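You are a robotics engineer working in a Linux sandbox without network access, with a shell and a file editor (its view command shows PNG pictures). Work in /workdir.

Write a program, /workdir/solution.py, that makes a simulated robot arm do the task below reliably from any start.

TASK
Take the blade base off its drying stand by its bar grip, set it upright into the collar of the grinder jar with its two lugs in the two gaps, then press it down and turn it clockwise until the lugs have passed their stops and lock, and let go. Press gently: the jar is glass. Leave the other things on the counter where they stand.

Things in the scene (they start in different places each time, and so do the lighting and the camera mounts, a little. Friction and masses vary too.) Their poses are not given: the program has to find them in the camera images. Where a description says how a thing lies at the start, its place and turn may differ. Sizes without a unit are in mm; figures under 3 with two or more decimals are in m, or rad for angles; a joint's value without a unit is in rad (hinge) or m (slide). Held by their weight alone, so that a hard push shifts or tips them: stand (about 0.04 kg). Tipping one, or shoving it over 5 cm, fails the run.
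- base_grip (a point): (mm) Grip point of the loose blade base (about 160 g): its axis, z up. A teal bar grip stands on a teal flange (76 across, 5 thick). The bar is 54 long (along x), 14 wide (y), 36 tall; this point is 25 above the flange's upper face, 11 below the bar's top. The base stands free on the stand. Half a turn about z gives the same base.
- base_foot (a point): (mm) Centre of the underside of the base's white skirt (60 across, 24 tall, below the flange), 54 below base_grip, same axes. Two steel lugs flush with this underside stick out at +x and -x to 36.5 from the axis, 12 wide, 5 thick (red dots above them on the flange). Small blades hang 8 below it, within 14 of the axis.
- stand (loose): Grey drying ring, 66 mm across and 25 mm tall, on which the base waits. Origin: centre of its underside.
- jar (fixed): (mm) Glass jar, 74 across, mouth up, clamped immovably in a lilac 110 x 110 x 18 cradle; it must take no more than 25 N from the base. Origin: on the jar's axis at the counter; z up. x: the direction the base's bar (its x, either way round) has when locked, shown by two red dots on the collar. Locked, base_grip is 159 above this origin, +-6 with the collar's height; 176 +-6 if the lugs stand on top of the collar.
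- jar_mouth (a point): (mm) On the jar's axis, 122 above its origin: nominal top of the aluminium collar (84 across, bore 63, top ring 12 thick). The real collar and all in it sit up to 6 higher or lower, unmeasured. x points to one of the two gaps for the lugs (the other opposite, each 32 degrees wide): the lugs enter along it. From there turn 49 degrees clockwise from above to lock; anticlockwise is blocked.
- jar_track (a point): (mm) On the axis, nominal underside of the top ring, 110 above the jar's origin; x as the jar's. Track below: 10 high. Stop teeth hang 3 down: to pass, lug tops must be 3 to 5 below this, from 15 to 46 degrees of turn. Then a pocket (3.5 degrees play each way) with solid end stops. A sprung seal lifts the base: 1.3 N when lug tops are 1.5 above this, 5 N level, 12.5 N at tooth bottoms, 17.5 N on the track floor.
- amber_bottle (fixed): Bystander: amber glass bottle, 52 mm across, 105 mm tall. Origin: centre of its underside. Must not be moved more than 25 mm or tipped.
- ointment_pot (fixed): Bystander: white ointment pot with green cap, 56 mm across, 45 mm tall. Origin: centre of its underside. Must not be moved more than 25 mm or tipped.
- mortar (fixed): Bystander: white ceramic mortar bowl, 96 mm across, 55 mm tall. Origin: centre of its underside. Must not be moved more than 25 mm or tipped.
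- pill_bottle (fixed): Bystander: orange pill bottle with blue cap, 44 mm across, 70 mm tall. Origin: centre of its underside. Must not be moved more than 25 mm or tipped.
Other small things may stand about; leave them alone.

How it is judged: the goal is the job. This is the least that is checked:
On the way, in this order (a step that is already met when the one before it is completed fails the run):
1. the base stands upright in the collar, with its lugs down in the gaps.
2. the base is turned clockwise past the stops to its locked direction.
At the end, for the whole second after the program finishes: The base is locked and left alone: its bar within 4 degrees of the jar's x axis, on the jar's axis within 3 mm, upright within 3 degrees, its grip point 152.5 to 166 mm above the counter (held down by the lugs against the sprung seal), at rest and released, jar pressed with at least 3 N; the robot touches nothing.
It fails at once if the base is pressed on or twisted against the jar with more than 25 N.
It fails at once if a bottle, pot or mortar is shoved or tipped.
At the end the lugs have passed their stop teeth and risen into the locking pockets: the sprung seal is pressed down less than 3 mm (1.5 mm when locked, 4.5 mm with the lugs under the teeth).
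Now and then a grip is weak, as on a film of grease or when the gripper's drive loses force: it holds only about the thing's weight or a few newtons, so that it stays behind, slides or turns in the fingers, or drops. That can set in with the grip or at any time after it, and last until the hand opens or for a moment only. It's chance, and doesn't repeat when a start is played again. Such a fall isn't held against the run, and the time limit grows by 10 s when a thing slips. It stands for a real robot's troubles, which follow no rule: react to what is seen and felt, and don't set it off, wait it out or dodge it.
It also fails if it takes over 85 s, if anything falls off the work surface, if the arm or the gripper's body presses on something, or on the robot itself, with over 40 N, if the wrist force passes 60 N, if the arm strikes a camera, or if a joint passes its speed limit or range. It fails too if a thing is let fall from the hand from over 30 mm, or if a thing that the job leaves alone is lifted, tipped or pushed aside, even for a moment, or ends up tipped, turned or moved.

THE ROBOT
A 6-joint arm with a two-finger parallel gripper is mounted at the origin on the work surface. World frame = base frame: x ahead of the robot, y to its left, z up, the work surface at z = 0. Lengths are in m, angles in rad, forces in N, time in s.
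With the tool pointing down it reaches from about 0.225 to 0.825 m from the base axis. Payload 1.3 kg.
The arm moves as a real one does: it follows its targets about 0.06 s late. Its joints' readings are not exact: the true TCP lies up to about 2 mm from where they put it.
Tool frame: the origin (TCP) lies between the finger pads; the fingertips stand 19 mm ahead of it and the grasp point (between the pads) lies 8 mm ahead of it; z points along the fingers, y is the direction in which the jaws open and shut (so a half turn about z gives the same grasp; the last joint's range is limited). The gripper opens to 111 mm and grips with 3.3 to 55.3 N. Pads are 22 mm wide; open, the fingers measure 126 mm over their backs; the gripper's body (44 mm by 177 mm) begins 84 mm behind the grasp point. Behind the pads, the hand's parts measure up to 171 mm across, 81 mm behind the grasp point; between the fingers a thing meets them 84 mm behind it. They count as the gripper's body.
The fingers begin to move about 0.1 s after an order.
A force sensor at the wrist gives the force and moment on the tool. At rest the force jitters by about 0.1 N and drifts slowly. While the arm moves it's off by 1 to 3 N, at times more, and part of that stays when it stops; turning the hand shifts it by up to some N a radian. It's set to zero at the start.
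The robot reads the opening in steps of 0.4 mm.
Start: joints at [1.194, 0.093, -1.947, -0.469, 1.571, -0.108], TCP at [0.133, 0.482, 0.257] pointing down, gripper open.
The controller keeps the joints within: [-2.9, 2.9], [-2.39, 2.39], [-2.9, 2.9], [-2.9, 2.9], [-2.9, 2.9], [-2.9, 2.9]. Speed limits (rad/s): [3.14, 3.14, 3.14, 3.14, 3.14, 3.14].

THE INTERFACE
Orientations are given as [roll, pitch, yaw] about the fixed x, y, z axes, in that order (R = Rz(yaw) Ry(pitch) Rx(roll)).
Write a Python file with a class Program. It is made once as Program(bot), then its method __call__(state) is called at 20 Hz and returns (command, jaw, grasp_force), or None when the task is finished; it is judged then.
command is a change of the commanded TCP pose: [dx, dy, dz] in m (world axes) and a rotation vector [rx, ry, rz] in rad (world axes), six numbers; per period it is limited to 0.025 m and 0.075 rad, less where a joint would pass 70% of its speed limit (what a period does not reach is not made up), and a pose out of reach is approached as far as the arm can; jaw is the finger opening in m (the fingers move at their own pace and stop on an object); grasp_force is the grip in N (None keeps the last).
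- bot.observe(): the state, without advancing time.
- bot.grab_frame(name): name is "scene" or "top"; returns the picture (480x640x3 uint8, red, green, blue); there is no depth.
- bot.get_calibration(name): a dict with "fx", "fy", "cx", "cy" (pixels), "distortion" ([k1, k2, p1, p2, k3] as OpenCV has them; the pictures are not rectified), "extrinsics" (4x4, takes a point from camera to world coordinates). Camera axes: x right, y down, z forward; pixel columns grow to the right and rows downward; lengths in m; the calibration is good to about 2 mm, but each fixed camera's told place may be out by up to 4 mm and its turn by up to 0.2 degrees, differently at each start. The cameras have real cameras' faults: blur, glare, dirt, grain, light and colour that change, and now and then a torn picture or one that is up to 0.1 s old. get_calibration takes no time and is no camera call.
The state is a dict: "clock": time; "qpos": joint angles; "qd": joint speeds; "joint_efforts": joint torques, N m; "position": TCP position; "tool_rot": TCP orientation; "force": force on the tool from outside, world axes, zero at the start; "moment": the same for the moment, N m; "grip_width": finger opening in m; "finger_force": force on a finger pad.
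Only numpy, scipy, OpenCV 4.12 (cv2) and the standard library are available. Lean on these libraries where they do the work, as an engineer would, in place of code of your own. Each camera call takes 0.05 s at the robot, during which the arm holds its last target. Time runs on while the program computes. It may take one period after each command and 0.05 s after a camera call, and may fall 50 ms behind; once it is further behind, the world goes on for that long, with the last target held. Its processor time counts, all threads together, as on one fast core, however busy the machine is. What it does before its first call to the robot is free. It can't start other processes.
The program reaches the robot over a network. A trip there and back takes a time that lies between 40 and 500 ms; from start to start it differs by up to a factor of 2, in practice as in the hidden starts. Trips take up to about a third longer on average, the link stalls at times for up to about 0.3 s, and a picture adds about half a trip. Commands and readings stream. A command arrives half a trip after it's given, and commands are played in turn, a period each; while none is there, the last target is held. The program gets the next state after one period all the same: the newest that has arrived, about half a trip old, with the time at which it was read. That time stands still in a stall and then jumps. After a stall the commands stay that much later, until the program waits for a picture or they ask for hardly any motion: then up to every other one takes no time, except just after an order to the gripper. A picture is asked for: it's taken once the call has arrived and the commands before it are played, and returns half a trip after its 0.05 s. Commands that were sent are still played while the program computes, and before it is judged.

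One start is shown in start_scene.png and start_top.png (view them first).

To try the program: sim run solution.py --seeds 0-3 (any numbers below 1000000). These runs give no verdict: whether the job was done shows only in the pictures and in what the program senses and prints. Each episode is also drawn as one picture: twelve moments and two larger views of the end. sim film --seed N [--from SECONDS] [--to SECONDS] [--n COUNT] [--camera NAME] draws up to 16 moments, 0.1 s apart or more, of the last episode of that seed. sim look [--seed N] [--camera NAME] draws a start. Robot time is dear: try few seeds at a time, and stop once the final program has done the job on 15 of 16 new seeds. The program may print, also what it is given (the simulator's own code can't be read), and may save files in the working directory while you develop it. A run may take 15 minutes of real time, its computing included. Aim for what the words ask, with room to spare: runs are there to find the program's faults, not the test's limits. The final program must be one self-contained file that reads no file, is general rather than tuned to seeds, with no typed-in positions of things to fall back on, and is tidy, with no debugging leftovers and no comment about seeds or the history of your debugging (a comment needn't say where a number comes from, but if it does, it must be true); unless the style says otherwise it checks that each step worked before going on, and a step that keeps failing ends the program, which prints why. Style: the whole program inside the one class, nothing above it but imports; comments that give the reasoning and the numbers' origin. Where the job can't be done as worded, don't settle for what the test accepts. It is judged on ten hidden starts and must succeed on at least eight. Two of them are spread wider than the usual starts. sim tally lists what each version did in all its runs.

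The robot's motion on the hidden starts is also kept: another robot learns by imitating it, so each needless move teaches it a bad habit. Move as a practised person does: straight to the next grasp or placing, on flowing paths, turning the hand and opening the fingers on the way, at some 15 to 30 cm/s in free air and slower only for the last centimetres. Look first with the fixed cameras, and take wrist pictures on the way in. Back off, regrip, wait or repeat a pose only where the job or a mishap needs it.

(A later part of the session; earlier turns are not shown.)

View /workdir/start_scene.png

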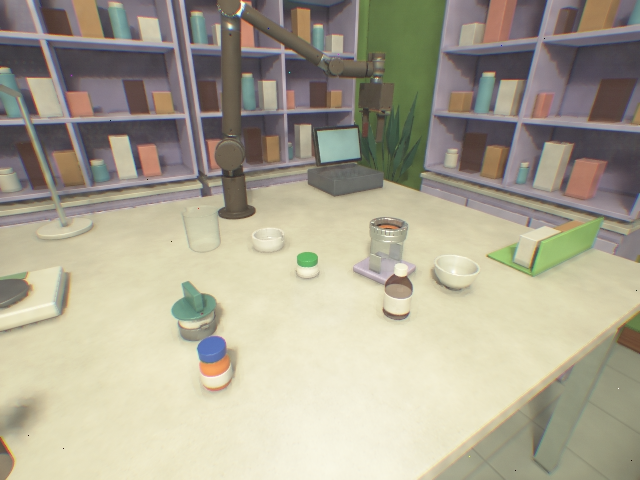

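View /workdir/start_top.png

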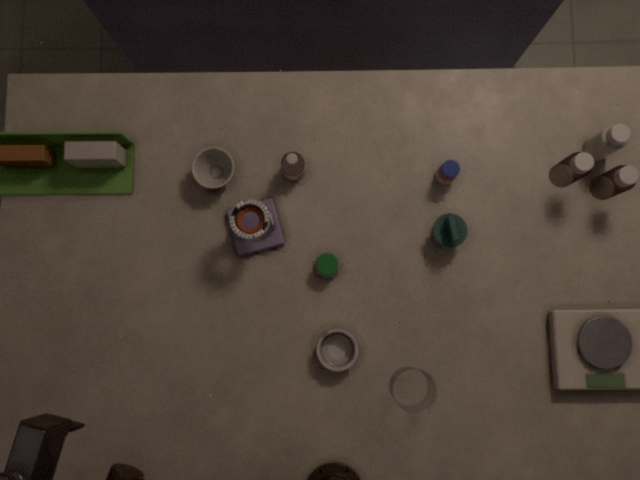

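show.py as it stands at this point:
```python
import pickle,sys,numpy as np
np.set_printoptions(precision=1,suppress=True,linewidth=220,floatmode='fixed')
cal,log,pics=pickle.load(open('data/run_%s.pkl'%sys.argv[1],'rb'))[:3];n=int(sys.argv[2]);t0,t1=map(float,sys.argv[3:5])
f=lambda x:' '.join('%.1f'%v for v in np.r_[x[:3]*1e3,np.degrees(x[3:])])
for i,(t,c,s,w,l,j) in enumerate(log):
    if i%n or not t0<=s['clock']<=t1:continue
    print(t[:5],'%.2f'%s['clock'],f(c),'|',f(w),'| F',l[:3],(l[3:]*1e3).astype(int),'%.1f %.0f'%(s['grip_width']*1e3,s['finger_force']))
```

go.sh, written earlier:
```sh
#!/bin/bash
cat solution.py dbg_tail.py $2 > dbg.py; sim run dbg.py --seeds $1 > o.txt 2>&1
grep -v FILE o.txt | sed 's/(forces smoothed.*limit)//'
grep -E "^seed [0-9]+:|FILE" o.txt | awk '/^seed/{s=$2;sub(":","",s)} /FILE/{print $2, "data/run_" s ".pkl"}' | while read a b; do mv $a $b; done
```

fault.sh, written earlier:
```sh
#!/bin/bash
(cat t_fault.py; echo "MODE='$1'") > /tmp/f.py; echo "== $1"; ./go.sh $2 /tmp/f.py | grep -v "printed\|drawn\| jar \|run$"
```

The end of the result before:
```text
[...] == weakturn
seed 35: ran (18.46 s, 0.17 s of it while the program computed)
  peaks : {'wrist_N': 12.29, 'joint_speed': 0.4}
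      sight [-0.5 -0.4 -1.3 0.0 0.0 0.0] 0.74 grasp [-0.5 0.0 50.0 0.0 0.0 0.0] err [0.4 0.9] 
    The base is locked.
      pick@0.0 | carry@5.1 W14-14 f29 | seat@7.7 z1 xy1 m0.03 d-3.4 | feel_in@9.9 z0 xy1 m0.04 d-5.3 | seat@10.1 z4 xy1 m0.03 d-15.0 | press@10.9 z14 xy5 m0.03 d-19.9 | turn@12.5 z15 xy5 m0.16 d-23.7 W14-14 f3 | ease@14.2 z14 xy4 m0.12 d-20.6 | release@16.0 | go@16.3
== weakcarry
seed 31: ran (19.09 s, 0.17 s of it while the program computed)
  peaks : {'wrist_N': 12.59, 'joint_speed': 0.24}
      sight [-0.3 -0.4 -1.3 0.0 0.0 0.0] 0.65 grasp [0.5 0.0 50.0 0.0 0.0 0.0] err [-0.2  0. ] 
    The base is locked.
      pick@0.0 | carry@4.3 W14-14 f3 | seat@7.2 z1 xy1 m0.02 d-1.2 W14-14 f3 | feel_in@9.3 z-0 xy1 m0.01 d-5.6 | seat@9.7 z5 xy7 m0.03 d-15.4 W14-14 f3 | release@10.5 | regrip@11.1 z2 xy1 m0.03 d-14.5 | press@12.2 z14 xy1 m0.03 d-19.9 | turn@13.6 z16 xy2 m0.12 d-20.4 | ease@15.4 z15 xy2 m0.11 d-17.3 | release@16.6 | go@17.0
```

```bash
cd /workdir; python3 show.py 33 2 8.7 12.4; echo; python3 show.py 34 4 11.5 19.3;  python3 -c "
import pickle,cv2,numpy as np
c,l,p=pickle.load(open(f'data/run_24.pkl','rb'));cv2.imwrite('z.png',np.hstack([p[-2][2],p[-1][2]])[...,::-1])"
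```

View /workdir/z.png

```text
seat 8.73 463.7 167.5 119.3 5.4 5.9 47.3 | 463.6 167.5 123.5 5.4 5.9 47.3 | F [ 0.3 -0.3  0.0] [  0 -24  -6] 13.9 40
seat 8.83 463.7 167.5 118.1 5.4 5.9 47.3 | 463.6 167.5 122.3 5.4 5.9 47.3 | F [0.0 0.1 0.1] [ 14 -32 -10] 13.9 40
seat 8.93 463.7 167.5 116.9 5.4 5.9 47.3 | 463.6 167.5 121.0 5.4 5.9 47.3 | F [ 0.3  0.3 -0.2] [ -2 -19  -7] 13.9 40
seat 9.03 463.7 167.5 115.7 5.4 5.9 47.3 | 464.2 167.7 120.5 5.5 5.8 47.3 | F [ 0.0 -0.4  1.2] [33 -6  4] 13.9 40
feel_ 9.12 464.3 167.0 115.4 5.4 5.9 47.3 | 464.9 167.9 120.2 5.5 5.6 47.4 | F [-0.0 -0.5  3.3] [57 79 11] 13.9 40
feel_ 9.23 464.8 166.4 115.8 5.4 5.9 47.3 | 465.6 167.9 119.8 5.7 5.5 47.3 | F [-1.9 -0.9  6.5] [ 74 461  59] 13.9 40
feel_ 9.31 465.1 165.7 117.0 5.4 5.9 47.3 | 465.7 167.9 119.5 6.1 5.6 47.1 | F [-3.8 -1.5  9.7] [ -29 1086  177] 13.9 40
feel_ 9.43 465.1 164.9 118.2 5.4 5.9 47.3 | 465.8 167.9 119.2 6.3 5.6 47.0 | F [-5.8 -3.1 12.8] [ -99 1593  257] 13.9 40
feel_ 9.53 465.1 164.1 119.4 5.4 5.9 47.3 | 465.8 167.8 119.2 6.4 5.6 47.0 | F [-5.8 -2.2 12.3] [  26 1579  255] 13.9 40
feel_ 9.63 465.2 163.4 120.6 5.4 5.9 47.3 | 465.8 167.8 119.1 6.5 5.7 47.0 | F [-5.1 -1.4 11.9] [ 191 1418  205] 13.9 40
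feel_ 9.73 465.4 162.8 121.8 5.4 5.9 47.3 | 465.7 167.7 119.1 6.5 5.8 47.0 | F [-3.2 -0.7 10.9] [375 848 104] 13.9 40
feel_ 9.83 465.9 162.2 123.0 5.4 5.9 47.3 | 465.5 167.6 119.1 6.6 5.9 47.0 | F [-1.1  0.1  9.9] [526 354  14] 13.9 40
feel_ 9.93 466.5 161.7 124.2 5.4 5.9 47.3 | 465.5 167.4 119.1 6.5 5.9 47.1 | F [0.6 0.7 8.1] [523 -67 -27] 13.9 40
feel_ 10.03 467.1 161.4 124.0 5.4 5.9 47.3 | 463.6 163.6 116.6 5.7 6.3 47.1 | F [ 5.7  1.0 -2.3] [  403 -1819  -224] 13.9 40
feel_ 10.13 467.5 161.6 122.8 5.4 5.9 47.3 | 463.8 163.7 118.5 6.0 6.4 46.7 | F [3.1 1.9 0.0] [ 373 -776 -128] 13.9 40
feel_ 10.22 467.7 161.8 121.6 5.4 5.9 47.3 | 463.0 163.8 119.7 5.8 6.6 46.9 | F [ 0.8  2.4 -0.6] [ 366 -201  -41] 13.9 40
feel_ 10.32 467.7 161.9 120.4 5.4 5.9 47.3 | 462.3 164.2 120.3 5.5 6.6 47.3 | F [-0.6  1.5 -0.4] [169   9  -8] 13.9 40
feel_ 10.43 467.7 162.0 119.2 5.4 5.9 47.3 | 463.5 163.6 121.0 5.4 6.4 47.2 | F [-0.2  1.9 -0.2] [208  -9 -21] 13.9 40
feel_ 10.52 467.7 162.0 118.0 5.4 5.9 47.3 | 464.9 163.1 121.5 5.5 6.2 47.3 | F [-0.1  1.3 -0.7] [231 -42  -7] 13.9 40
feel_ 10.63 467.7 162.0 116.8 5.4 5.9 47.3 | 466.0 163.1 122.0 5.5 5.9 47.3 | F [-0.7  1.1 -0.2] [284 181   0] 13.9 40
feel_ 10.72 467.7 162.1 116.4 5.4 5.9 47.3 | 466.8 163.5 122.4 5.6 5.8 47.3 | F [-1.7  1.4  0.2] [305 534  12] 13.9 40
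feel_ 10.83 467.3 162.3 115.8 5.4 5.9 47.3 | 467.2 164.1 121.4 5.7 5.8 47.3 | F [-4.4  1.8  1.7] [ 373 1132   81] 13.9 40
feel_ 10.92 466.7 162.5 115.4 5.4 5.9 47.3 | 467.1 164.4 120.1 5.7 5.9 47.3 | F [-6.2  2.0  2.3] [ 392 1530  115] 13.9 40
feel_ 11.03 466.1 162.6 114.8 5.4 5.9 47.3 | 467.1 164.5 119.3 5.7 5.9 47.5 | F [-7.2  1.7  2.1] [ 382 1744  153] 13.9 40
feel_ 11.11 465.5 162.8 114.4 5.4 5.9 47.3 | 467.1 164.5 119.1 5.7 5.9 47.5 | F [-7.4  1.6  2.4] [ 411 1706  137] 13.9 40
feel_ 11.23 464.9 163.0 113.9 5.4 5.9 47.3 | 467.0 164.5 118.6 5.7 5.8 47.8 | F [-6.3  1.7  2.5] [ 421 1518  123] 13.9 40
feel_ 11.33 464.4 163.2 113.3 5.4 5.9 47.3 | 466.9 164.4 118.3 5.8 5.8 48.1 | F [-5.7  2.2  2.0] [ 435 1346  100] 13.9 40
feel_ 11.43 463.9 163.4 112.7 5.4 5.9 47.3 | 466.8 164.4 118.0 5.8 5.7 48.1 | F [-5.1  2.2  1.9] [ 472 1234  105] 13.9 40
feel_ 11.53 463.4 163.6 111.9 5.4 5.9 47.3 | 466.7 164.4 117.7 5.8 5.6 48.1 | F [-4.3  2.5  1.4] [ 510 1060   69] 13.9 40
feel_ 11.63 463.1 163.9 111.1 5.4 5.9 47.3 | 466.6 164.3 117.1 5.8 5.6 47.9 | F [-3.6  2.5  1.3] [567 826  57] 13.9 40
feel_ 11.73 462.8 164.1 110.5 5.4 5.9 47.3 | 466.2 164.0 116.3 5.7 5.5 47.6 | F [-2.9  2.8  1.7] [615 669  31] 13.9 40
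feel_ 11.83 462.6 164.4 109.6 5.4 5.9 47.3 | 465.6 163.8 114.7 5.7 5.6 47.5 | F [-2.0  3.1  0.9] [722 422   0] 13.9 40
feel_ 11.93 462.5 164.6 108.7 5.4 5.9 47.3 | 465.1 163.7 113.5 5.6 5.6 47.4 | F [-1.0  3.0  1.1] [732 216 -37] 13.9 40
feel_ 12.03 462.5 164.9 107.7 5.4 5.9 47.3 | 464.6 163.7 112.4 5.5 5.6 47.4 | F [-0.1  3.4  0.7] [686  48 -50] 13.9 40
seat 12.12 462.5 165.1 107.6 5.2 5.6 47.3 | 464.2 163.8 111.3 5.4 5.6 47.4 | F [0.3 3.1 1.1] [658 -74 -81] 13.9 40
seat 12.23 462.7 165.2 107.1 4.5 4.8 47.3 | 463.9 163.9 110.1 5.4 5.7 47.3 | F [0.8 3.0 0.9] [ 625 -221  -68] 13.9 40
seat 12.33 462.9 165.3 106.5 3.7 4.0 47.3 | 463.9 164.0 109.3 5.3 5.6 47.3 | F [0.5 1.9 2.3] [ 509 -132  -51] 13.9 40

seat 11.72 512.6 -177.4 155.3 3.5 7.2 64.0 | 512.1 -177.6 164.4 3.5 7.2 64.0 | F [-0.0 -0.4 -0.1] [ 11 -17  -5] 13.9 40
seat 11.96 512.8 -176.9 142.8 3.5 7.2 64.0 | 514.4 -178.5 163.7 3.4 6.9 64.0 | F [-0.4 -1.0  0.2] [36 31 -5] 13.9 40
seat 12.15 512.8 -176.9 134.8 3.5 7.2 64.0 | 514.6 -178.2 152.5 3.4 6.9 64.0 | F [ 0.3  0.2 -0.2] [  8 -19   4] 13.9 40
seat 12.35 512.8 -176.9 131.0 3.5 7.2 64.0 | 513.2 -177.2 140.2 3.5 7.1 64.0 | F [ 0.4 -0.2  0.2] [ 17 -15 -12] 13.9 40
seat 12.56 512.8 -176.9 128.6 3.5 7.2 64.0 | 512.6 -177.0 133.2 3.5 7.2 64.0 | F [-0.2 -0.2  0.3] [12 -8  5] 13.9 40
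seat 12.75 512.8 -176.9 126.2 3.5 7.2 64.0 | 512.7 -177.0 130.8 3.5 7.2 64.0 | F [-0.5 -0.2  0.0] [  4  -7 -17] 13.9 40
seat 12.96 512.8 -176.9 123.8 3.5 7.2 64.0 | 512.6 -176.9 128.2 3.5 7.2 64.0 | F [ 0.2 -0.3 -0.1] [  5 -11 -11] 13.9 40
feel_ 13.14 512.7 -176.8 122.5 3.5 7.2 64.0 | 512.6 -177.5 127.0 3.3 7.2 64.1 | F [-2.1  0.5  4.1] [254 520 -18] 15.4 1
feel_ 13.34 511.0 -176.1 123.9 3.5 7.2 64.0 | 512.8 -177.3 125.2 3.1 7.2 64.1 | F [-3.9  1.1  7.0] [349 955 -12] 15.4 2
feel_ 13.55 510.0 -175.7 125.4 3.5 7.2 64.0 | 513.1 -176.8 124.1 3.3 7.1 64.0 | F [-2.8  0.8  7.2] [292 842   5] 13.9 40
feel_ 13.73 509.9 -175.7 127.4 3.5 7.2 64.0 | 512.8 -176.7 123.5 3.4 7.0 64.0 | F [ 0.5 -0.4  6.9] [-12 -38   2] 13.9 40
feel_ 13.96 510.6 -176.1 128.0 3.5 7.2 64.0 | 511.0 -175.9 124.4 3.7 7.1 63.9 | F [ 3.5 -1.4  3.8] [-356 -816  -12] 13.9 40
feel_ 14.15 511.7 -176.6 126.2 3.5 7.2 64.0 | 510.7 -175.7 125.8 3.9 7.0 63.7 | F [ 6.4 -2.9  1.0] [ -727 -1573   -14] 13.9 40
feel_ 14.35 512.9 -177.3 124.4 3.5 7.2 64.0 | 510.7 -175.8 125.8 3.9 7.0 63.7 | F [ 6.3 -3.6  1.1] [ -719 -1553    -7] 13.9 40
feel_ 14.56 514.1 -178.0 122.7 3.5 7.2 64.0 | 510.7 -175.8 125.8 3.9 7.0 63.7 | F [ 6.4 -3.4  1.1] [ -684 -1507    -8] 13.9 40
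feel_ 14.76 515.1 -178.5 121.4 3.5 7.2 64.0 | 511.1 -175.9 125.5 3.9 7.0 63.7 | F [ 3.7 -2.1  3.1] [-390 -865  -29] 13.9 40
feel_ 14.95 514.1 -178.1 122.7 3.5 7.2 64.0 | 511.9 -176.5 123.4 3.9 7.2 63.9 | F [-1.8  0.6  8.5] [276 457   5] 13.9 40
feel_ 15.15 512.9 -177.5 125.1 3.5 7.2 64.0 | 512.8 -176.9 122.9 3.6 7.3 64.0 | F [-3.9  1.5 10.9] [449 923 -38] 13.9 40
feel_ 15.21 511.9 -177.1 126.3 3.5 7.2 64.0 | 512.8 -176.9 122.9 3.4 7.4 63.9 | F [-3.4  1.2 10.0] [402 831  -3] 13.9 40
feel_ 15.55 510.7 -176.5 128.1 3.5 7.2 64.0 | 512.8 -176.7 122.9 3.1 7.5 63.9 | F [-1.5  0.4  9.3] [177 389  -4] 13.9 40
feel_ 15.75 509.3 -175.8 129.9 3.5 7.2 64.0 | 512.7 -176.7 124.1 3.1 7.5 63.9 | F [ 1.6 -1.0  5.8] [-139 -362  -11] 13.9 40
feel_ 15.95 510.4 -176.4 129.5 3.5 7.2 64.0 | 511.3 -175.8 126.2 3.4 7.4 63.9 | F [ 3.2 -1.4  0.5] [-365 -857  -12] 13.9 40
feel_ 16.15 511.2 -176.8 127.1 3.5 7.2 64.0 | 510.9 -176.0 129.9 4.0 6.9 63.7 | F [ 4.7 -2.7 -0.8] [ -527 -1251   -51] 13.9 40
feel_ 16.35 512.4 -177.3 124.7 3.5 7.2 64.0 | 510.9 -175.9 130.2 3.9 6.9 63.7 | F [ 5.6 -2.4 -1.0] [ -576 -1376   -30] 13.9 40
feel_ 16.56 513.3 -177.7 124.2 3.5 7.2 64.0 | 511.0 -176.1 130.2 3.9 6.9 63.7 | F [ 4.2 -1.8 -0.7] [ -380 -1022   -30] 13.9 40
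feel_ 16.75 513.6 -177.8 122.9 3.5 7.2 64.0 | 511.4 -176.4 127.6 3.7 7.1 63.9 | F [ 1.6 -0.4  0.2] [ -63 -344  -20] 13.9 40
feel_ 16.96 514.7 -178.4 122.2 3.5 7.2 64.0 | 511.8 -176.6 125.1 3.6 7.3 64.0 | F [-0.4  0.5  4.4] [154 201 -19] 13.9 40
feel_ 17.15 516.1 -179.0 123.5 3.5 7.2 64.0 | 512.8 -177.2 124.0 3.5 7.2 64.0 | F [-2.0  0.8  7.8] [302 574 -15] 13.9 40
feel_ 17.34 513.9 -178.0 125.9 3.5 7.2 64.0 | 512.8 -177.2 123.0 3.1 7.5 64.3 | F [-5.0  2.2 11.1] [ 584 1236  -54] 13.9 40
feel_ 17.53 512.6 -177.4 127.1 3.5 7.2 64.0 | 513.0 -177.2 123.0 2.9 7.7 64.4 | F [-7.1  3.3 10.5] [ 763 1671  -54] 13.9 40
feel_ 17.75 510.1 -176.3 129.5 3.5 7.2 64.0 | 512.8 -177.1 123.0 3.0 7.7 64.4 | F [-4.6  1.5  9.5] [ 493 1036  -46] 13.9 40
feel_ 17.96 509.0 -175.8 131.1 3.5 7.2 64.0 | 512.8 -177.1 124.5 3.0 7.6 64.4 | F [ 0.1 -0.6  4.3] [ 21  16 -18] 13.9 40
feel_ 18.15 509.4 -176.0 129.2 3.5 7.2 64.0 | 511.1 -175.9 127.7 3.3 7.4 64.2 | F [ 4.2 -1.9 -1.5] [ -472 -1028   -15] 13.9 40
feel_ 18.36 510.4 -176.4 126.8 3.5 7.2 64.0 | 510.7 -176.4 131.3 4.1 6.8 63.7 | F [ 5.9 -1.5 -0.6] [ -235 -1387   -87] 13.9 40
feel_ 18.56 511.5 -176.9 125.2 3.5 7.2 64.0 | 510.9 -176.1 131.2 3.8 6.8 63.8 | F [ 4.9 -2.1  0.3] [ -390 -1166   -55] 13.9 40
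feel_ 18.75 512.3 -177.1 124.9 3.5 7.2 64.0 | 511.1 -176.3 130.9 3.7 6.7 63.9 | F [ 3.3 -0.8  1.2] [-137 -749  -31] 13.9 40
feel_ 18.95 512.7 -177.3 122.8 3.5 7.2 64.0 | 511.2 -176.2 127.2 3.5 7.1 64.0 | F [ 3.2 -1.5  0.8] [-281 -772  -33] 13.9 40
carry 19.16 513.1 -177.5 122.4 3.5 7.2 64.0 | 511.3 -176.2 125.2 3.5 7.2 64.1 | F [ 1.5 -0.2  4.4] [  32 -175  -14] 13.9 40
```

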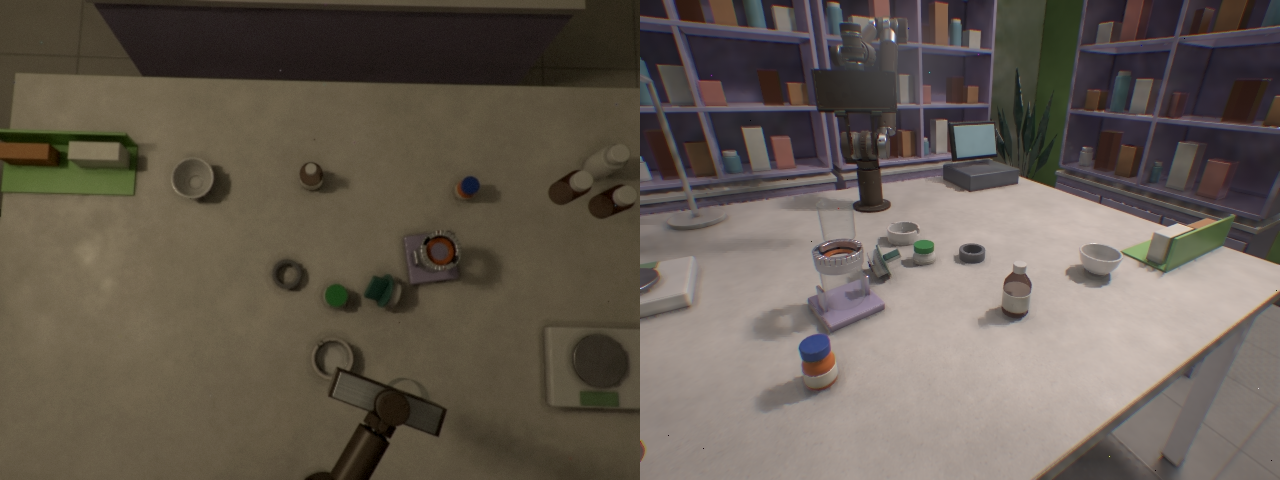

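```bash
cd /workdir; ./fault.sh off_-4_0 40; ./fault.sh off_5_0 41; ./fault.sh off_0_3 42; ./fault.sh off_-3_-3 43; ./fault.sh pry 44
cat > t_stop.py <<'E'

_t = Program.turn
def _turn(s, stop):
    r = yield from _t(s, stop)
    yield from s.wait(.4); m0 = s.load()[5]; o = []
    for k in range(70):
        if k % 4 == 0: o.append('%.1f:%.2f' % (np.degrees(s.entry - s.where()[5]), s.load()[5]))
        if s.load()[5] > .33: break
        yield s.target - np.radians(.1) * s.YAW
    print('STOP', *o)
    yield from s.move([(np.r_[s.target[:5], stop], .02)], .2)
    return r
Program.turn = _turn
E
./go.sh 45-47 t_stop.py | grep "STOP\|seed.*ran\|pick@\|Look\|Stop"
```

```text
== off_-4_0
seed 40: ran (22.66 s, 0.18 s of it while the program computed)
  peaks : {'wrist_N': 13.16, 'joint_speed': 0.26}
      sight [0.5 0.4 1.1 0.0 0.0 0.0] 0.69 grasp [-2.5 0.0 50.0 0.0 0.0 0.0] err [2.1 0.6] 
    The base is locked.
      pick@0.0 | carry@4.6 | seat@6.7 z2 xy1 m0.03 d-0.1 | feel_in@8.8 z10 xy3 m0.09 d-5.8 | seat@14.1 z0 xy1 m0.03 d-13.6 | press@14.9 z14 xy2 m0.04 d-23.9 | turn@16.9 z16 xy1 m0.09 d-24.3 | ease@18.6 z14 xy2 m0.07 d-21.2 | release@20.1 | go@20.5
== off_5_0
seed 41: ran (17.31 s, 0.18 s of it while the program computed)
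  peaks : {'wrist_N': 21.83, 'joint_speed': 0.37}
      sight [2.0 4.0 2.5 0.0 0.0 0.0] 0.76 grasp [-4.5 0.0 50.0 0.0 0.0 0.0] err [ 2.7 -0.8] 
    The base is locked.
      pick@0.0 | carry@4.9 | seat@7.1 z1 xy1 m0.03 d-2.3 | feel_in@9.4 z-0 xy0 m0.01 d-5.8 | seat@9.7 z5 xy4 m0.03 d-14.9 | press@10.6 z14 xy2 m0.02 d-21.1 | turn@12.3 z23 xy6 m0.23 d-22.2 | ease@14.0 z21 xy5 m0.20 d-19.1 | release@14.6 | go@15.1
== off_0_3
seed 42: ran (17.27 s, 0.19 s of it while the program computed)
  peaks : {'wrist_N': 13.59, 'joint_speed': 0.22}
      sight [-0.0 0.2 -0.5 0.0 0.0 0.0] 0.74 grasp [-0.0 0.0 50.0 0.0 0.0 0.0] err [ 0.2 -0.1] 
    The base is locked.
      pick@0.0 | carry@4.2 | seat@6.9 z1 xy2 m0.02 d-2.5 | feel_in@9.2 z0 xy2 m0.03 d-5.6 | seat@9.4 z4 xy5 m0.09 d-14.8 | press@10.3 z14 xy6 m0.05 d-20.9 | turn@11.8 z16 xy2 m0.09 d-21.3 | ease@13.6 z15 xy3 m0.06 d-18.1 | release@14.7 | go@15.1
== off_-3_-3
seed 43: ran (19.73 s, 0.21 s of it while the program computed)
  peaks : {'wrist_N': 13.4, 'joint_speed': 0.28}
      sight [0.5 0.4 1.6 0.0 0.0 0.0] 0.58 grasp [-1.0 0.0 50.0 0.0 0.0 0.0] err [-0.1  0.4] 
    The base is locked.
      pick@0.0 | carry@4.9 | seat@7.4 z2 xy1 m0.03 d-0.5 | feel_in@9.5 z11 xy2 m0.04 d-5.5 | seat@11.3 z2 xy1 m0.02 d-14.9 | press@12.2 z14 xy3 m0.05 d-20.9 | turn@13.7 z16 xy1 m0.10 d-21.6 | ease@15.5 z15 xy2 m0.09 d-18.4 | release@17.0 | go@17.5
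== pry
seed 44: ran (31.48 s, 0.19 s of it while the program computed)
  peaks : {'wrist_N': 38.89, 'joint_speed': 0.39}
      sight [-1.5 -1.8 -1.0 0.0 0.0 0.0] 0.61 grasp [0.5 0.0 50.0 0.0 0.0 0.0] err [-0.1  2.2] 
    The base is locked.
      pick@0.0 | carry@4.9 W14-14 f31 | seat@7.1 z1 xy1 m0.05 d-3.3 | feel_in@9.3 z0 xy1 m0.04 d-5.8 | seat@9.5 z4 xy1 m0.03 d-16.2 | press@10.4 z14 xy4 m0.05 d-21.3 | turn@12.0 z16 xy1 m0.09 d-21.8 | ease@12.7 z14 xy5 m0.08 d-21.4 | release@14.2 | regrip@14.6 z2 xy1 m0.04 d-15.7 | press@15.7 z14 xy4 m0.05 d-24.8 W14-15 f4 | turn@17.3 z15 xy1 m0.03 d-25.2 W15-15 f6 | ease@17.6 z20 xy7 m0.11 d-23.8 | release@18.4 | regrip@18.8 z2 xy1 m0.04 d-15.1 | press@19.8 z13 xy4 m0.09 d-16.5 | turn@20.8 z15 xy4 m0.05 d-18.1 W14-15 f2 | release@21.2 | regrip@21.6 z29 xy28 m0.41 d-16.0 | release@24.0 | regrip@24.3 z2 xy5 m0.19 d-16.2 | press@24.9 z14 xy5 m0.14 d-18.7 W14-16 f18 | turn@26.5 z15 xy2 m0.11 d-19.2 | ease@28.0 z16 xy3 m0.10 d-16.1 | release@28.9 | go@29.3
seed 45: ran (25.19 s, 0.17 s of it while the program computed)
    STOP 49.3:0.07 49.3:0.09 49.5:0.08 49.9:0.10 50.3:0.08 50.8:0.08 51.2:0.08 51.6:0.10 52.0:0.08 52.4:0.07 52.8:0.07 53.2:0.08 53.5:0.11 53.8:0.15 54.1:0.22 54.4:0.24 54.7:0.29
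      pick@0.0 | carry@5.4 | seat@8.1 z1 xy1 m0.03 d3.7 | feel_in@9.9 z12 xy6 m0.17 d-5.9 | seat@13.4 z6 xy6 m0.12 d-16.1 | press@14.3 z14 xy4 m0.03 d-21.0 | turn@15.8 z19 xy3 m0.10 d-25.5 W14-14 f18 | go@17.6 | ease@21.7 z18 xy6 m0.44 d-22.3 | release@22.4 | go@22.9
seed 46: ran (21.47 s, 0.2 s of it while the program computed)
    STOP 49.0:0.12 49.0:0.12 49.3:0.09 49.7:0.10 50.1:0.11 50.5:0.10 50.9:0.09 51.3:0.11 51.7:0.10 52.1:0.12 52.5:0.11 52.9:0.10 53.3:0.10 53.7:0.09 54.1:0.12 54.4:0.17 54.7:0.28
      pick@0.0 | carry@4.5 | seat@7.1 z1 xy1 m0.04 d-2.8 | feel_in@9.4 z-1 xy0 m0.02 d-5.5 | seat@9.6 z4 xy2 m0.04 d-15.2 | press@10.4 z14 xy5 m0.04 d-20.4 | turn@12.1 z17 xy1 m0.12 d-21.5 | go@13.9 | ease@18.0 z16 xy3 m0.07 d-18.3 | release@18.8 | go@19.3
seed 47: ran (21.1 s, 0.17 s of it while the program computed)
    STOP 49.1:0.09 49.1:0.09 49.5:0.09 49.9:0.09 50.3:0.10 50.5:0.08 50.9:0.11 51.3:0.10 51.7:0.09 52.1:0.09 52.5:0.10 52.9:0.15 53.2:0.17 53.6:0.19 54.0:0.18 54.4:0.20 54.7:0.24 55.0:0.34
      pick@0.0 | carry@4.1 | seat@6.3 z2 xy1 m0.03 d-2.7 | feel_in@8.5 z0 xy1 m0.02 d-5.8 | seat@8.8 z3 xy1 m0.04 d-14.4 | press@9.6 z14 xy2 m0.03 d-20.9 | turn@11.3 z16 xy1 m0.12 d-21.6 | go@13.0 | ease@17.2 z16 xy3 m0.12 d-18.5 | release@18.4 | go@18.9
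```

```bash
cd /workdir; python3 show.py 41 3 11.8 14.3; echo; python3 show.py 44 3 15.6 25; echo;  python3 show.py 45 3 9.4 13.6;
```

```bash
cd /workdir; python3 show.py 40 4 8.4 14.4; grep -A6 "seed 45: ran" o.txt | cut -c1-150
```

```text
press 11.93 513.7 -110.0 91.1 0.5 1.4 70.5 | 520.0 -111.1 100.9 0.1 0.1 70.6 | F [-0.4  0.3 12.3] [ 30 113   1] 13.9 20
press 12.09 513.5 -109.9 90.6 0.5 1.4 70.5 | 520.0 -111.1 100.5 0.1 0.1 70.6 | F [-0.5  0.3 13.3] [ 39 128 -13] 13.9 20
press 12.23 513.2 -109.8 90.1 0.5 1.5 70.5 | 520.0 -111.1 100.1 0.1 0.1 70.6 | F [-0.7  0.3 14.0] [ 57 142 -11] 13.9 20
turn 12.39 513.1 -109.8 90.0 0.5 1.5 69.8 | 520.0 -111.1 99.9 0.1 0.1 70.6 | F [-0.9  0.5 14.5] [ 84 201   1] 13.9 20
turn 12.53 513.1 -109.7 90.0 0.5 1.5 66.0 | 520.0 -111.2 99.8 0.1 0.1 70.6 | F [-1.1  0.6 14.8] [ 95 262   0] 13.9 20
turn 12.69 513.1 -109.7 90.0 0.4 1.5 60.7 | 520.0 -111.2 99.7 0.1 0.0 70.2 | F [-1.1  0.2 15.1] [ 81 305  64] 13.9 20
turn 12.83 513.1 -109.7 90.0 0.4 1.5 55.3 | 520.3 -111.3 99.7 -0.1 0.0 67.3 | F [-1.2  0.4 14.8] [ 86 303  89] 13.9 20
turn 12.98 513.1 -109.7 90.0 0.5 1.5 50.0 | 520.7 -111.4 99.6 -0.1 -0.1 62.2 | F [-0.3 -0.1 15.2] [136 311  94] 13.9 20
turn 13.13 513.1 -109.7 90.0 0.5 1.5 44.6 | 521.1 -111.6 99.5 -0.1 -0.1 56.8 | F [-1.1  0.4 15.7] [133 358 110] 13.9 20
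turn 13.29 513.1 -109.7 90.0 0.5 1.5 39.2 | 521.4 -111.8 99.4 -0.1 -0.2 51.2 | F [-0.6  1.2 16.0] [138 400  81] 13.9 20
turn 13.43 513.1 -109.7 90.0 0.5 1.6 33.8 | 521.5 -111.8 99.2 -0.1 -0.1 46.1 | F [-1.7  0.5 16.4] [160 482 106] 13.9 20
turn 13.59 513.0 -109.7 90.0 0.6 1.6 28.5 | 521.5 -111.7 99.1 -0.2 -0.1 40.5 | F [-2.8  0.5 18.6] [183 831 155] 13.9 20
turn 13.74 513.0 -109.7 90.4 0.6 1.5 23.4 | 521.5 -111.7 99.1 -0.1 -0.1 35.2 | F [-4.2  1.6 21.0] [ 347 1120  188] 13.9 20
turn 13.89 513.0 -109.7 91.1 0.5 1.4 20.8 | 521.5 -111.7 99.1 -0.1 -0.0 29.9 | F [-5.9  2.2 22.9] [ 500 1449  209] 13.9 20
ease 14.03 513.8 -109.9 93.5 0.5 1.2 20.5 | 521.4 -111.7 99.1 -0.0 -0.0 25.2 | F [-4.7  2.1 21.0] [ 375 1082  201] 13.9 20
ease 14.19 516.7 -110.8 99.3 0.3 0.5 20.5 | 521.4 -111.7 99.2 0.0 -0.1 21.6 | F [-2.7  1.2 18.9] [273 764 154] 13.9 20

regri 15.62 600.4 66.9 112.0 0.0 0.0 59.3 | 600.3 67.8 112.8 0.0 -0.0 59.4 | F [0.7 0.3 1.7] [ 32 155 -23] 20.1 0
press 15.78 599.8 66.9 109.6 -0.0 0.2 59.3 | 600.6 67.4 112.8 0.1 -0.1 59.4 | F [2.3 0.5 1.0] [ 17 -40 -27] 13.9 20
press 15.92 598.7 66.9 107.2 -0.0 0.4 59.3 | 600.7 67.3 112.9 0.1 -0.1 59.4 | F [ 1.4 -0.1  1.8] [ 45  27 -27] 13.9 4
press 16.07 597.6 66.9 104.7 -0.0 0.7 59.3 | 600.0 66.1 112.3 -0.1 -0.1 59.4 | F [ 1.5 -0.6  2.2] [ 24  23 -11] 13.9 4
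press 16.22 596.5 66.8 102.3 -0.0 0.9 59.3 | 599.5 65.3 111.7 -0.3 -0.0 59.4 | F [ 2.1 -0.7  1.9] [-81 -94  -4] 13.9 4
press 16.38 595.7 66.6 99.9 -0.0 1.2 59.3 | 598.9 64.5 108.4 -0.4 0.3 59.3 | F [ 3.7 -1.8  2.0] [-321 -467    0] 13.9 4
press 16.52 595.0 66.3 98.0 -0.0 1.4 59.3 | 599.2 65.4 106.8 -0.2 0.3 59.3 | F [ 2.7 -1.5  6.6] [-330 -349    0] 13.9 4
press 16.68 594.5 66.2 96.6 -0.0 1.5 59.3 | 599.2 66.6 105.2 0.0 0.4 59.3 | F [ 1.3 -0.7  9.9] [-190  -75  -21] 15.4 5
press 16.82 594.1 66.2 95.7 -0.0 1.6 59.3 | 599.1 66.8 104.3 0.0 0.5 59.3 | F [ 0.6 -0.5 12.0] [-156   63  -22] 15.4 5
press 16.98 593.8 66.2 95.1 -0.0 1.7 59.3 | 599.2 66.8 104.0 0.0 0.5 59.3 | F [ 0.7 -0.5 12.9] [-145   60   -8] 15.4 6
press 17.12 593.5 66.2 94.5 -0.0 1.7 59.3 | 599.4 66.8 103.8 0.0 0.5 59.3 | F [ 0.5 -0.6 13.4] [-143   84  -21] 15.1 6
turn 17.28 593.3 66.2 94.1 -0.0 1.8 59.3 | 599.4 66.8 103.6 0.1 0.5 59.3 | F [ 0.8 -0.5 14.0] [-141   -6  -32] 15.1 6
turn 17.43 593.2 66.2 94.0 -0.1 1.7 57.7 | 599.4 66.8 103.4 0.1 0.5 59.3 | F [ 0.6 -0.5 14.3] [-135   78  -24] 15.1 6
ease 17.58 594.1 66.2 96.1 -0.1 1.4 54.8 | 598.2 67.8 102.8 0.2 0.6 58.9 | F [-4.0  0.5 17.3] [   5 1089  -47] 18.1 8
ease 17.73 596.7 66.2 102.6 -0.0 0.7 54.8 | 597.2 69.3 102.2 0.0 0.7 57.1 | F [-6.5 -0.5 19.8] [-292 1311  110] 23.5 11
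ease 17.88 598.5 66.1 106.7 -0.0 0.3 54.8 | 599.0 68.7 102.6 -0.1 0.3 55.2 | F [ 1.1 -1.2 14.2] [-331   76   66] 20.5 9
ease 18.02 599.6 66.1 107.8 -0.0 0.2 54.8 | 600.9 67.3 104.4 0.0 -0.1 54.9 | F [ 4.9 -0.7  9.1] [-285 -697  -30] 14.3 22
ease 18.18 600.8 66.2 108.7 -0.0 0.1 54.8 | 599.7 67.5 104.5 0.1 0.1 54.8 | F [ 5.5 -0.2  7.0] [-108 -931  -43] 14.3 21
ease 18.32 602.1 66.2 109.6 -0.0 0.0 54.8 | 599.5 67.4 104.6 0.2 0.3 54.9 | F [6.2 0.3 5.2] [   29 -1137     2] 14.3 21
relea 18.46 602.5 66.3 109.9 -0.0 -0.0 54.8 | 599.3 67.4 104.7 0.2 0.4 54.8 | F [5.8 0.6 3.5] [   46 -1084    12] 14.3 20
relea 18.63 602.5 66.3 109.9 -0.0 -0.0 54.8 | 599.3 67.3 104.8 0.2 0.6 54.9 | F [4.5 0.6 1.3] [  55 -872   30] 14.3 20
relea 18.78 602.5 66.3 109.9 -0.0 -0.0 54.8 | 598.0 69.1 105.3 0.5 0.8 54.8 | F [0.6 0.5 2.4] [ 67 184 -42] 23.9 0
regri 18.93 601.9 66.5 110.3 -0.0 -0.0 55.0 | 598.5 69.8 106.9 0.2 0.6 55.0 | F [ 1.1 -0.0  1.4] [ 38 148 -21] 42.5 0
regri 19.07 600.0 67.2 111.6 -0.0 -0.0 55.4 | 600.0 69.6 108.6 0.1 0.3 55.0 | F [0.8 0.1 1.2] [  9 133  -7] 44.8 0
regri 19.23 599.3 67.4 112.0 0.0 0.0 55.6 | 600.5 69.3 110.7 0.0 0.1 55.2 | F [0.4 0.1 1.1] [ 22 160 -25] 45.2 0
regri 19.38 599.3 67.4 112.0 0.0 0.0 55.6 | 601.1 69.3 114.2 0.0 -0.2 55.6 | F [0.8 0.4 1.5] [ 19 137 -13] 45.2 0
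regri 19.43 599.3 67.4 112.0 0.0 0.0 55.6 | 601.2 69.2 114.7 0.0 -0.3 55.7 | F [0.7 0.4 1.5] [ 44 138 -39] 45.2 0
regri 19.66 599.3 67.4 112.0 0.0 0.0 55.6 | 600.7 67.8 114.1 0.0 -0.2 55.6 | F [0.6 0.5 1.4] [ 11 126 -18] 31.7 0
press 19.82 598.9 67.4 111.2 -0.0 0.1 55.6 | 599.9 67.6 113.4 -0.0 -0.1 55.7 | F [0.4 0.5 2.1] [ 22 169  87] 13.9 20
press 19.98 597.7 67.3 108.8 -0.0 0.3 55.6 | 599.8 67.6 113.4 -0.1 -0.1 55.8 | F [1.0 0.3 2.3] [15 54 48] 13.9 20
press 20.13 596.5 67.3 106.4 -0.0 0.6 55.6 | 599.8 67.6 113.4 -0.0 -0.2 55.8 | F [1.2 0.5 2.9] [34 19 55] 13.9 20
press 20.27 595.5 67.3 104.1 -0.0 0.8 55.6 | 599.8 67.7 113.3 -0.1 -0.2 55.8 | F [2.1 0.5 4.1] [   8 -214   71] 13.9 20
press 20.43 594.8 67.4 102.0 -0.0 1.0 55.6 | 599.7 67.7 113.3 -0.1 -0.3 55.7 | F [3.8 0.6 5.4] [  40 -537   82] 13.9 20
press 20.56 594.7 67.4 101.0 -0.0 1.2 55.6 | 599.7 67.8 113.1 -0.1 -0.3 55.7 | F [3.6 1.1 9.0] [  26 -489   56] 13.9 20
press 20.73 594.6 67.5 100.2 -0.0 1.2 55.6 | 599.9 67.8 112.3 -0.1 -0.3 55.7 | F [ 2.3  0.9 12.7] [  -4 -155   68] 13.9 20
turn 20.87 594.5 67.6 100.0 -0.0 1.3 55.3 | 600.0 67.9 111.5 -0.2 -0.2 55.7 | F [ 1.8  1.0 14.2] [ 3 72 48] 13.9 20
turn 21.02 594.5 67.6 99.9 0.0 1.3 52.6 | 600.1 67.9 111.0 -0.2 -0.2 55.6 | F [ 1.5  0.8 14.7] [-17 188  10] 13.9 20
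relea 21.18 594.4 67.6 99.6 0.0 1.4 49.3 | 595.3 65.7 104.9 -0.5 0.8 55.2 | F [ 0.2 -1.5  3.1] [  49 -350  -21] 18.1 3
relea 21.32 594.4 67.6 99.6 0.0 1.4 49.3 | 595.0 68.1 104.3 0.0 0.9 52.4 | F [-2.2  0.5  9.4] [  3 613   1] 23.5 4
relea 21.46 594.4 67.6 99.6 0.0 1.4 49.3 | 597.5 65.5 104.5 -0.4 0.5 49.5 | F [9.1 0.2 2.8] [   69 -1646   104] 15.4 5
regri 21.62 594.4 67.6 99.8 0.0 1.4 49.7 | 593.7 70.6 103.6 0.2 1.1 48.4 | F [-10.7   2.3  17.1] [ -45 2173 -161] 32.8 8
regri 21.77 594.6 67.2 102.0 0.0 1.1 52.8 | 589.6 74.8 102.8 1.0 1.7 48.2 | F [-27.5   5.8  29.1] [ 669 5505 -313] 44.0 14
regri 21.93 594.8 66.8 105.0 0.0 0.8 56.9 | 589.2 74.8 102.8 0.9 1.7 48.7 | F [-27.4   5.2  28.1] [ 595 5393 -379] 44.8 13
regri 22.07 595.0 66.3 107.9 0.0 0.5 61.1 | 590.6 73.2 102.9 0.7 1.5 51.7 | F [-15.9   3.7  21.6] [ 396 3516 -334] 44.8 10
regri 22.23 595.2 65.9 110.8 0.0 0.1 65.0 | 592.1 70.8 103.9 0.3 1.2 56.1 | F [-5.6  1.9 11.7] [ 128 1200 -136] 44.8 5
regri 22.32 595.3 65.7 112.0 0.0 0.0 66.7 | 592.5 69.5 104.6 0.2 1.1 58.7 | F [-3.3  0.7  8.0] [ 54 655 -62] 44.8 3
regri 22.32 595.3 65.7 112.0 0.0 0.0 66.8 | 592.5 69.5 104.6 0.2 1.1 58.7 | F [-3.3  0.7  8.0] [ 54 655 -62] 44.8 3
regri 22.68 595.3 65.7 112.0 0.0 0.0 66.8 | 591.5 66.5 105.1 0.0 1.0 64.8 | F [0.5 0.0 1.3] [ 10 143 -32] 45.2 0
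regri 22.82 595.3 65.7 112.0 0.0 0.0 66.8 | 593.1 65.9 109.2 0.0 0.4 66.4 | F [0.0 0.6 1.5] [ 22 142 -20] 45.2 0
regri 22.98 595.3 65.7 112.0 0.0 0.0 66.8 | 593.5 65.7 110.5 0.0 0.3 66.6 | F [0.4 0.1 1.6] [ 22 139 -23] 41.7 0
regri 23.12 595.3 65.7 112.0 0.0 0.0 66.8 | 595.2 63.3 111.4 -0.4 -0.1 66.5 | F [11.2  0.2 -6.5] [   53 -2048   -55] 21.2 5
regri 23.27 595.3 65.7 112.0 0.0 0.0 66.8 | 596.6 63.1 112.5 0.3 -0.2 66.1 | F [6.1 1.1 0.2] [ 321 -999 -154] 17.0 18
regri 23.43 595.3 65.7 112.0 0.0 0.0 66.8 | 596.6 63.1 112.5 0.3 -0.3 66.1 | F [ 6.6  0.8 -0.9] [  276 -1241  -176] 17.0 18
regri 23.57 595.3 65.7 112.0 0.0 0.0 66.8 | 596.6 63.1 112.5 0.3 -0.3 66.1 | F [ 6.6  0.9 -0.7] [  296 -1204  -175] 17.0 18
regri 23.72 595.3 65.7 112.0 0.0 0.0 66.8 | 596.6 63.1 112.5 0.3 -0.3 66.1 | F [ 6.6  0.8 -0.9] [  293 -1214  -173] 17.0 18
regri 23.88 595.3 65.7 112.0 0.0 0.0 66.8 | 596.6 63.1 112.5 0.3 -0.3 66.1 | F [ 6.5  0.8 -0.8] [  287 -1198  -165] 17.0 18
relea 24.02 595.3 65.7 112.0 0.0 0.0 66.8 | 596.6 63.1 112.5 0.3 -0.3 66.1 | F [ 6.6  0.9 -0.7] [  285 -1222  -181] 17.0 18
relea 24.18 595.3 65.7 112.0 0.0 0.0 66.8 | 596.6 63.1 112.5 0.3 -0.3 66.1 | F [ 6.6  0.9 -0.8] [  278 -1207  -166] 17.0 18
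regri 24.32 595.3 65.7 112.0 0.0 0.0 66.8 | 595.3 59.3 111.8 -0.7 -0.0 66.3 | F [1.5 0.6 0.9] [-28  58 -26] 26.6 0
regri 24.48 595.3 65.7 112.0 0.0 0.0 66.8 | 595.2 60.2 111.9 -0.4 -0.0 66.4 | F [1.0 0.4 1.0] [ 23 124 -39] 43.6 0
regri 24.62 595.3 65.7 112.0 0.0 0.0 66.8 | 595.2 61.5 111.9 -0.1 -0.0 66.4 | F [0.8 0.3 0.6] [ 23 121 -25] 41.3 0
regri 24.77 595.3 65.7 112.0 0.0 0.0 66.8 | 595.2 61.7 112.0 -0.0 -0.0 66.4 | F [0.6 0.2 1.4] [ 38 124 -16] 20.1 0
press 24.92 595.4 65.7 110.4 -0.0 0.1 66.8 | 596.1 62.2 112.5 0.1 -0.2 66.3 | F [ 4.6  0.6 -1.4] [ 106 -711 -108] 15.8 18

seat 9.49 580.4 160.1 129.0 2.7 7.5 70.4 | 580.5 160.2 134.1 2.7 7.5 70.4 | F [0.3 0.1 0.0] [-6 13 16] 13.9 40
seat 9.65 580.4 160.1 127.2 2.7 7.5 70.4 | 580.4 160.2 131.5 2.7 7.5 70.4 | F [0.0 0.4 0.1] [ 2 31  9] 13.9 40
seat 9.78 580.4 160.1 125.4 2.7 7.5 70.4 | 580.4 160.1 129.9 2.7 7.5 70.4 | F [0.3 0.4 0.1] [ 1 28  8] 13.9 40
feel_ 9.94 580.0 160.2 124.1 2.7 7.5 70.4 | 581.2 160.3 129.3 2.7 7.3 70.4 | F [-0.4  0.4  2.7] [-17 175   9] 13.9 40
feel_ 10.09 578.8 160.6 124.4 2.7 7.5 70.4 | 582.3 160.6 129.0 2.8 7.1 70.3 | F [-1.3  0.4  6.1] [-21 361  13] 13.9 40
feel_ 10.24 577.6 161.0 126.2 2.7 7.5 70.4 | 582.9 160.8 128.9 2.7 6.9 70.2 | F [-2.1 -0.1  9.4] [-100  495   19] 13.9 40
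feel_ 10.39 576.2 161.4 128.0 2.7 7.5 70.4 | 582.9 160.8 128.8 2.8 6.8 70.2 | F [-2.0 -0.4 11.3] [-74 516  -1] 13.9 40
feel_ 10.53 575.0 161.8 129.8 2.7 7.5 70.4 | 582.9 160.8 128.8 2.8 6.8 70.2 | F [-1.4 -0.2 11.7] [-31 367   5] 13.9 40
feel_ 10.68 574.0 162.2 131.6 2.7 7.5 70.4 | 582.2 160.4 128.8 2.7 6.8 70.9 | F [ 1.7 -0.2  7.8] [  15 -348  -12] 13.9 40
feel_ 10.84 573.0 162.6 132.8 2.7 7.5 70.4 | 579.9 159.7 129.0 2.7 7.1 70.8 | F [1.6 0.3 6.4] [  63 -367    8] 13.9 40
feel_ 10.99 573.4 162.5 133.0 2.7 7.5 70.4 | 574.6 159.2 128.3 2.7 7.8 70.4 | F [-0.2  0.1  3.5] [55 -4 15] 13.9 40
feel_ 11.14 573.4 162.5 131.7 2.7 7.5 70.4 | 570.5 160.5 127.6 2.5 8.2 70.4 | F [-0.2  0.4  0.1] [-42  30  20] 13.9 40
feel_ 11.28 573.4 162.5 129.9 2.7 7.5 70.4 | 570.1 162.1 128.7 2.5 8.1 70.5 | F [-0.1  0.2 -0.4] [-24  -1  10] 13.9 40
feel_ 11.28 573.4 162.5 129.9 2.7 7.5 70.4 | 570.1 162.1 128.7 2.5 8.1 70.5 | F [-0.1  0.2 -0.4] [-24  -1  10] 13.9 40
feel_ 11.59 573.4 162.5 128.1 2.7 7.5 70.4 | 571.0 162.7 130.1 2.6 7.9 70.5 | F [-0.1  0.5 -0.2] [-16   0  11] 13.9 40
feel_ 11.74 573.4 162.5 126.3 2.7 7.5 70.4 | 572.4 162.9 130.8 2.7 7.6 70.5 | F [-0.4  0.8  0.0] [-31   0  12] 13.9 40
feel_ 11.89 573.4 162.5 125.1 2.7 7.5 70.4 | 573.2 163.1 131.1 2.7 7.4 70.5 | F [-0.5  0.1 -0.3] [-11  22  -9] 13.9 40
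feel_ 12.04 573.4 162.5 125.7 2.7 7.5 70.4 | 574.5 163.3 131.7 2.7 7.1 70.5 | F [ 0.0  0.5 -0.4] [-17  21   7] 13.9 40
feel_ 12.20 573.4 162.5 125.5 2.7 7.5 70.4 | 575.0 163.4 131.3 2.8 7.0 70.5 | F [-0.2  0.6 -0.0] [-20  13   8] 13.9 40
feel_ 12.35 573.4 162.5 123.7 2.7 7.5 70.4 | 574.2 163.2 129.1 2.7 7.2 70.5 | F [-0.2  0.9 -0.1] [-23   0  10] 13.9 40
feel_ 12.50 573.4 162.5 122.0 2.7 7.5 70.4 | 573.7 163.2 127.5 2.7 7.4 70.5 | F [-0.2  0.7 -0.0] [ 6 -4 -4] 13.9 40
feel_ 12.64 573.4 162.5 120.2 2.7 7.5 70.4 | 573.2 163.1 124.8 2.7 7.5 70.5 | F [-0.2  0.5  0.4] [23 14 13] 13.9 40
feel_ 12.79 573.0 162.6 119.5 2.7 7.5 70.4 | 574.4 163.3 124.4 2.7 7.3 70.5 | F [-0.4  0.4  3.2] [ 10 152  16] 13.9 40
feel_ 12.95 573.4 162.5 119.6 2.7 7.5 70.4 | 575.2 163.8 123.4 3.2 7.2 70.3 | F [0.1 0.2 4.9] [90 33 20] 13.9 40
feel_ 13.09 574.0 162.8 118.3 2.7 7.5 70.4 | 575.7 163.7 121.6 3.4 7.2 69.4 | F [5.6 2.3 1.2] [  518 -1167  -173] 13.9 40
feel_ 13.22 574.8 163.0 117.3 2.7 7.5 70.4 | 575.8 163.8 121.4 3.1 7.2 69.7 | F [5.8 1.4 1.7] [  326 -1339  -125] 13.9 40
feel_ 13.40 575.7 163.3 116.2 2.7 7.5 70.4 | 576.0 163.3 119.8 3.1 7.3 69.6 | F [5.7 1.5 1.6] [  319 -1213  -110] 13.9 40
seat 13.53 576.5 163.4 115.7 2.4 6.7 70.4 | 576.0 163.3 118.3 3.1 7.4 69.6 | F [4.8 1.3 1.2] [  311 -1125   -94] 13.9 40
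```

```text
seat 8.40 486.5 187.8 122.5 6.1 5.1 40.0 | 486.4 188.0 126.7 6.1 5.1 40.0 | F [-0.3  0.5 -0.1] [-32   9 -13] 13.9 40
seat 8.62 486.5 187.8 120.1 6.1 5.1 40.0 | 486.3 188.0 124.0 6.1 5.1 40.0 | F [-0.8  0.2  0.3] [-12  10  -8] 13.9 40
feel_ 8.82 486.0 188.4 118.9 6.1 5.1 40.0 | 488.1 188.2 123.7 6.2 4.8 40.0 | F [-0.5  0.2  4.8] [-24 247   2] 13.9 40
feel_ 9.03 485.5 189.0 121.0 6.1 5.1 40.0 | 489.8 187.8 123.2 6.6 4.6 39.8 | F [-1.1 -0.3  8.6] [ 56 375  61] 13.9 40
feel_ 9.22 486.0 188.4 123.3 6.1 5.1 40.0 | 489.9 187.6 123.1 6.6 4.6 39.6 | F [-0.3 -0.3  8.2] [ 49 177  18] 13.9 40
feel_ 9.43 486.1 188.4 125.7 6.1 5.1 40.0 | 489.6 187.5 123.1 6.6 4.7 39.6 | F [1.7 0.1 8.8] [ 176 -318  -67] 13.9 40
feel_ 9.62 487.3 187.2 128.1 6.1 5.1 40.0 | 488.5 187.1 123.3 6.5 5.0 39.5 | F [1.7 0.1 7.9] [ 154 -299  -59] 13.9 40
feel_ 9.82 486.9 187.8 129.8 6.1 5.1 40.0 | 486.9 186.3 123.6 6.3 5.4 39.6 | F [ 1.3 -0.1  5.9] [ 152 -277  -60] 13.9 40
feel_ 10.03 486.9 187.9 129.1 6.1 5.1 40.0 | 484.0 185.0 124.3 5.9 5.8 39.5 | F [0.2 0.2 1.0] [-24 -94 -11] 13.9 40
feel_ 10.20 486.9 187.9 126.8 6.1 5.1 40.0 | 484.3 186.1 126.4 5.9 5.7 39.8 | F [0.2 0.3 0.4] [-36 -20 -18] 13.9 40
feel_ 10.41 486.9 187.9 124.5 6.1 5.1 40.0 | 485.5 187.4 127.7 6.0 5.4 39.9 | F [-0.0  1.1 -0.3] [ -8 -18 -17] 13.9 40
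feel_ 10.62 486.9 187.9 123.2 6.1 5.1 40.0 | 488.1 188.2 129.2 6.2 4.8 40.0 | F [-0.0  0.4 -0.2] [-15 -16  -6] 13.9 40
feel_ 10.82 486.9 187.9 123.1 6.1 5.1 40.0 | 489.7 188.5 128.6 6.2 4.5 40.1 | F [ 0.0  0.3 -0.7] [-18 -37 -22] 13.9 40
feel_ 11.03 486.9 187.9 120.7 6.1 5.1 40.0 | 488.3 188.2 126.2 6.2 4.8 40.0 | F [-0.2  0.3  0.0] [-26  -6 -17] 13.9 40
feel_ 11.20 486.9 187.9 119.0 6.1 5.1 40.0 | 487.7 188.1 123.9 6.2 5.0 40.0 | F [0.3 0.2 1.5] [-21  22 -15] 13.9 40
feel_ 11.43 486.9 187.8 120.3 6.1 5.1 40.0 | 489.6 188.2 123.5 6.2 4.6 40.0 | F [-1.0 -0.6  8.4] [-71 383  43] 13.9 40
feel_ 11.62 487.1 187.1 122.7 6.1 5.1 40.0 | 489.8 188.3 123.4 6.3 4.6 40.1 | F [-2.4 -1.3  9.8] [-124  619   64] 13.9 40
feel_ 11.81 487.9 185.7 125.1 6.1 5.1 40.0 | 489.7 188.3 123.4 6.3 4.6 40.1 | F [-0.6 -0.9  9.3] [-16 236   0] 13.9 40
feel_ 12.03 489.1 184.5 127.5 6.1 5.1 40.0 | 489.3 188.2 123.4 6.2 4.8 40.0 | F [ 1.9 -0.4  8.5] [ 107 -372  -88] 13.9 40
feel_ 12.22 488.1 185.7 129.4 6.1 5.1 40.0 | 488.1 187.9 123.6 6.2 5.2 39.9 | F [1.1 0.6 6.3] [ 174 -307  -76] 13.9 40
feel_ 12.42 488.5 185.4 129.5 6.1 5.1 40.0 | 485.2 186.4 124.1 6.1 5.7 39.9 | F [0.5 0.1 2.2] [ 118 -151  -40] 13.9 40
feel_ 12.62 488.5 185.4 127.3 6.1 5.1 40.0 | 484.3 185.7 125.5 6.0 5.8 40.0 | F [ 0.0  0.3 -0.2] [  4 -14   2] 13.9 40
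feel_ 12.82 488.5 185.4 125.0 6.1 5.1 40.0 | 486.0 185.1 127.1 6.0 5.5 40.0 | F [-0.6  0.0 -0.4] [-31  29 -11] 13.9 40
feel_ 13.02 488.5 185.4 122.6 6.1 5.1 40.0 | 488.7 185.4 128.5 6.1 5.0 40.0 | F [-0.2  0.2 -0.3] [-22   0   0] 13.9 40
feel_ 13.22 488.4 185.4 123.6 6.1 5.1 40.0 | 491.2 185.9 129.6 6.2 4.5 40.1 | F [-1.2  0.7 -0.6] [ 12 -28 -17] 13.9 40
feel_ 13.42 488.4 185.4 121.3 6.1 5.1 40.0 | 489.9 185.7 126.4 6.2 4.8 40.0 | F [-0.2  0.5  0.1] [-30  16 -24] 13.9 40
feel_ 13.61 488.4 185.4 119.0 6.1 5.1 40.0 | 488.5 185.5 123.8 6.1 5.1 40.0 | F [-0.7  0.5 -0.3] [-11  33 -12] 13.9 40
feel_ 13.82 488.4 185.4 116.9 6.1 5.1 40.0 | 488.4 184.6 120.5 6.0 5.1 40.0 | F [-0.7 -1.0  1.2] [-164    0    0] 13.9 40
feel_ 14.03 488.4 185.4 114.6 6.1 5.1 40.0 | 488.6 184.5 118.2 6.0 5.1 40.0 | F [ 0.3 -0.7  0.2] [-215 -120  -14] 13.9 40
seat 14.22 488.6 185.2 113.8 5.0 4.2 40.0 | 488.6 184.5 116.1 6.0 5.1 40.0 | F [ 0.7 -1.2  0.0] [-262 -168  -13] 13.9 40
seed 45: ran (25.19 s, 0.17 s of it while the program computed)
  peaks (forces smoothed over 0.04 s; joint_speed as a share of its limit): {'wrist_N': 16.3, 'joint_speed': 0.25}
  printed:
    FILE data/r792934381.pkl
      jar [575.7 153.8 125.8 0.0 0.0 21.4] base [587.0 -209.3 25.0 0.0 0.0 40.0] q [0.89, 0.58] [0.84, 0.93] n 2 bias [-2.8  1. ]
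      sight [-0.4 -0.1 -1.9 0.0 0.0 0.0] 0.70 grasp [-9.0 0.0 50.0 0.0 0.0 0.0] err [5.9 5.8] 
    STOP 49.3:0.07 49.3:0.09 49.5:0.08 49.9:0.10 50.3:0.08 50.8:0.08 51.2:0.08 51.6:0.10 52.0:0.08 52.4:0.07 52.8:0.07 53.2:0.08 53.5:0.11 53.8:0.15 5
```

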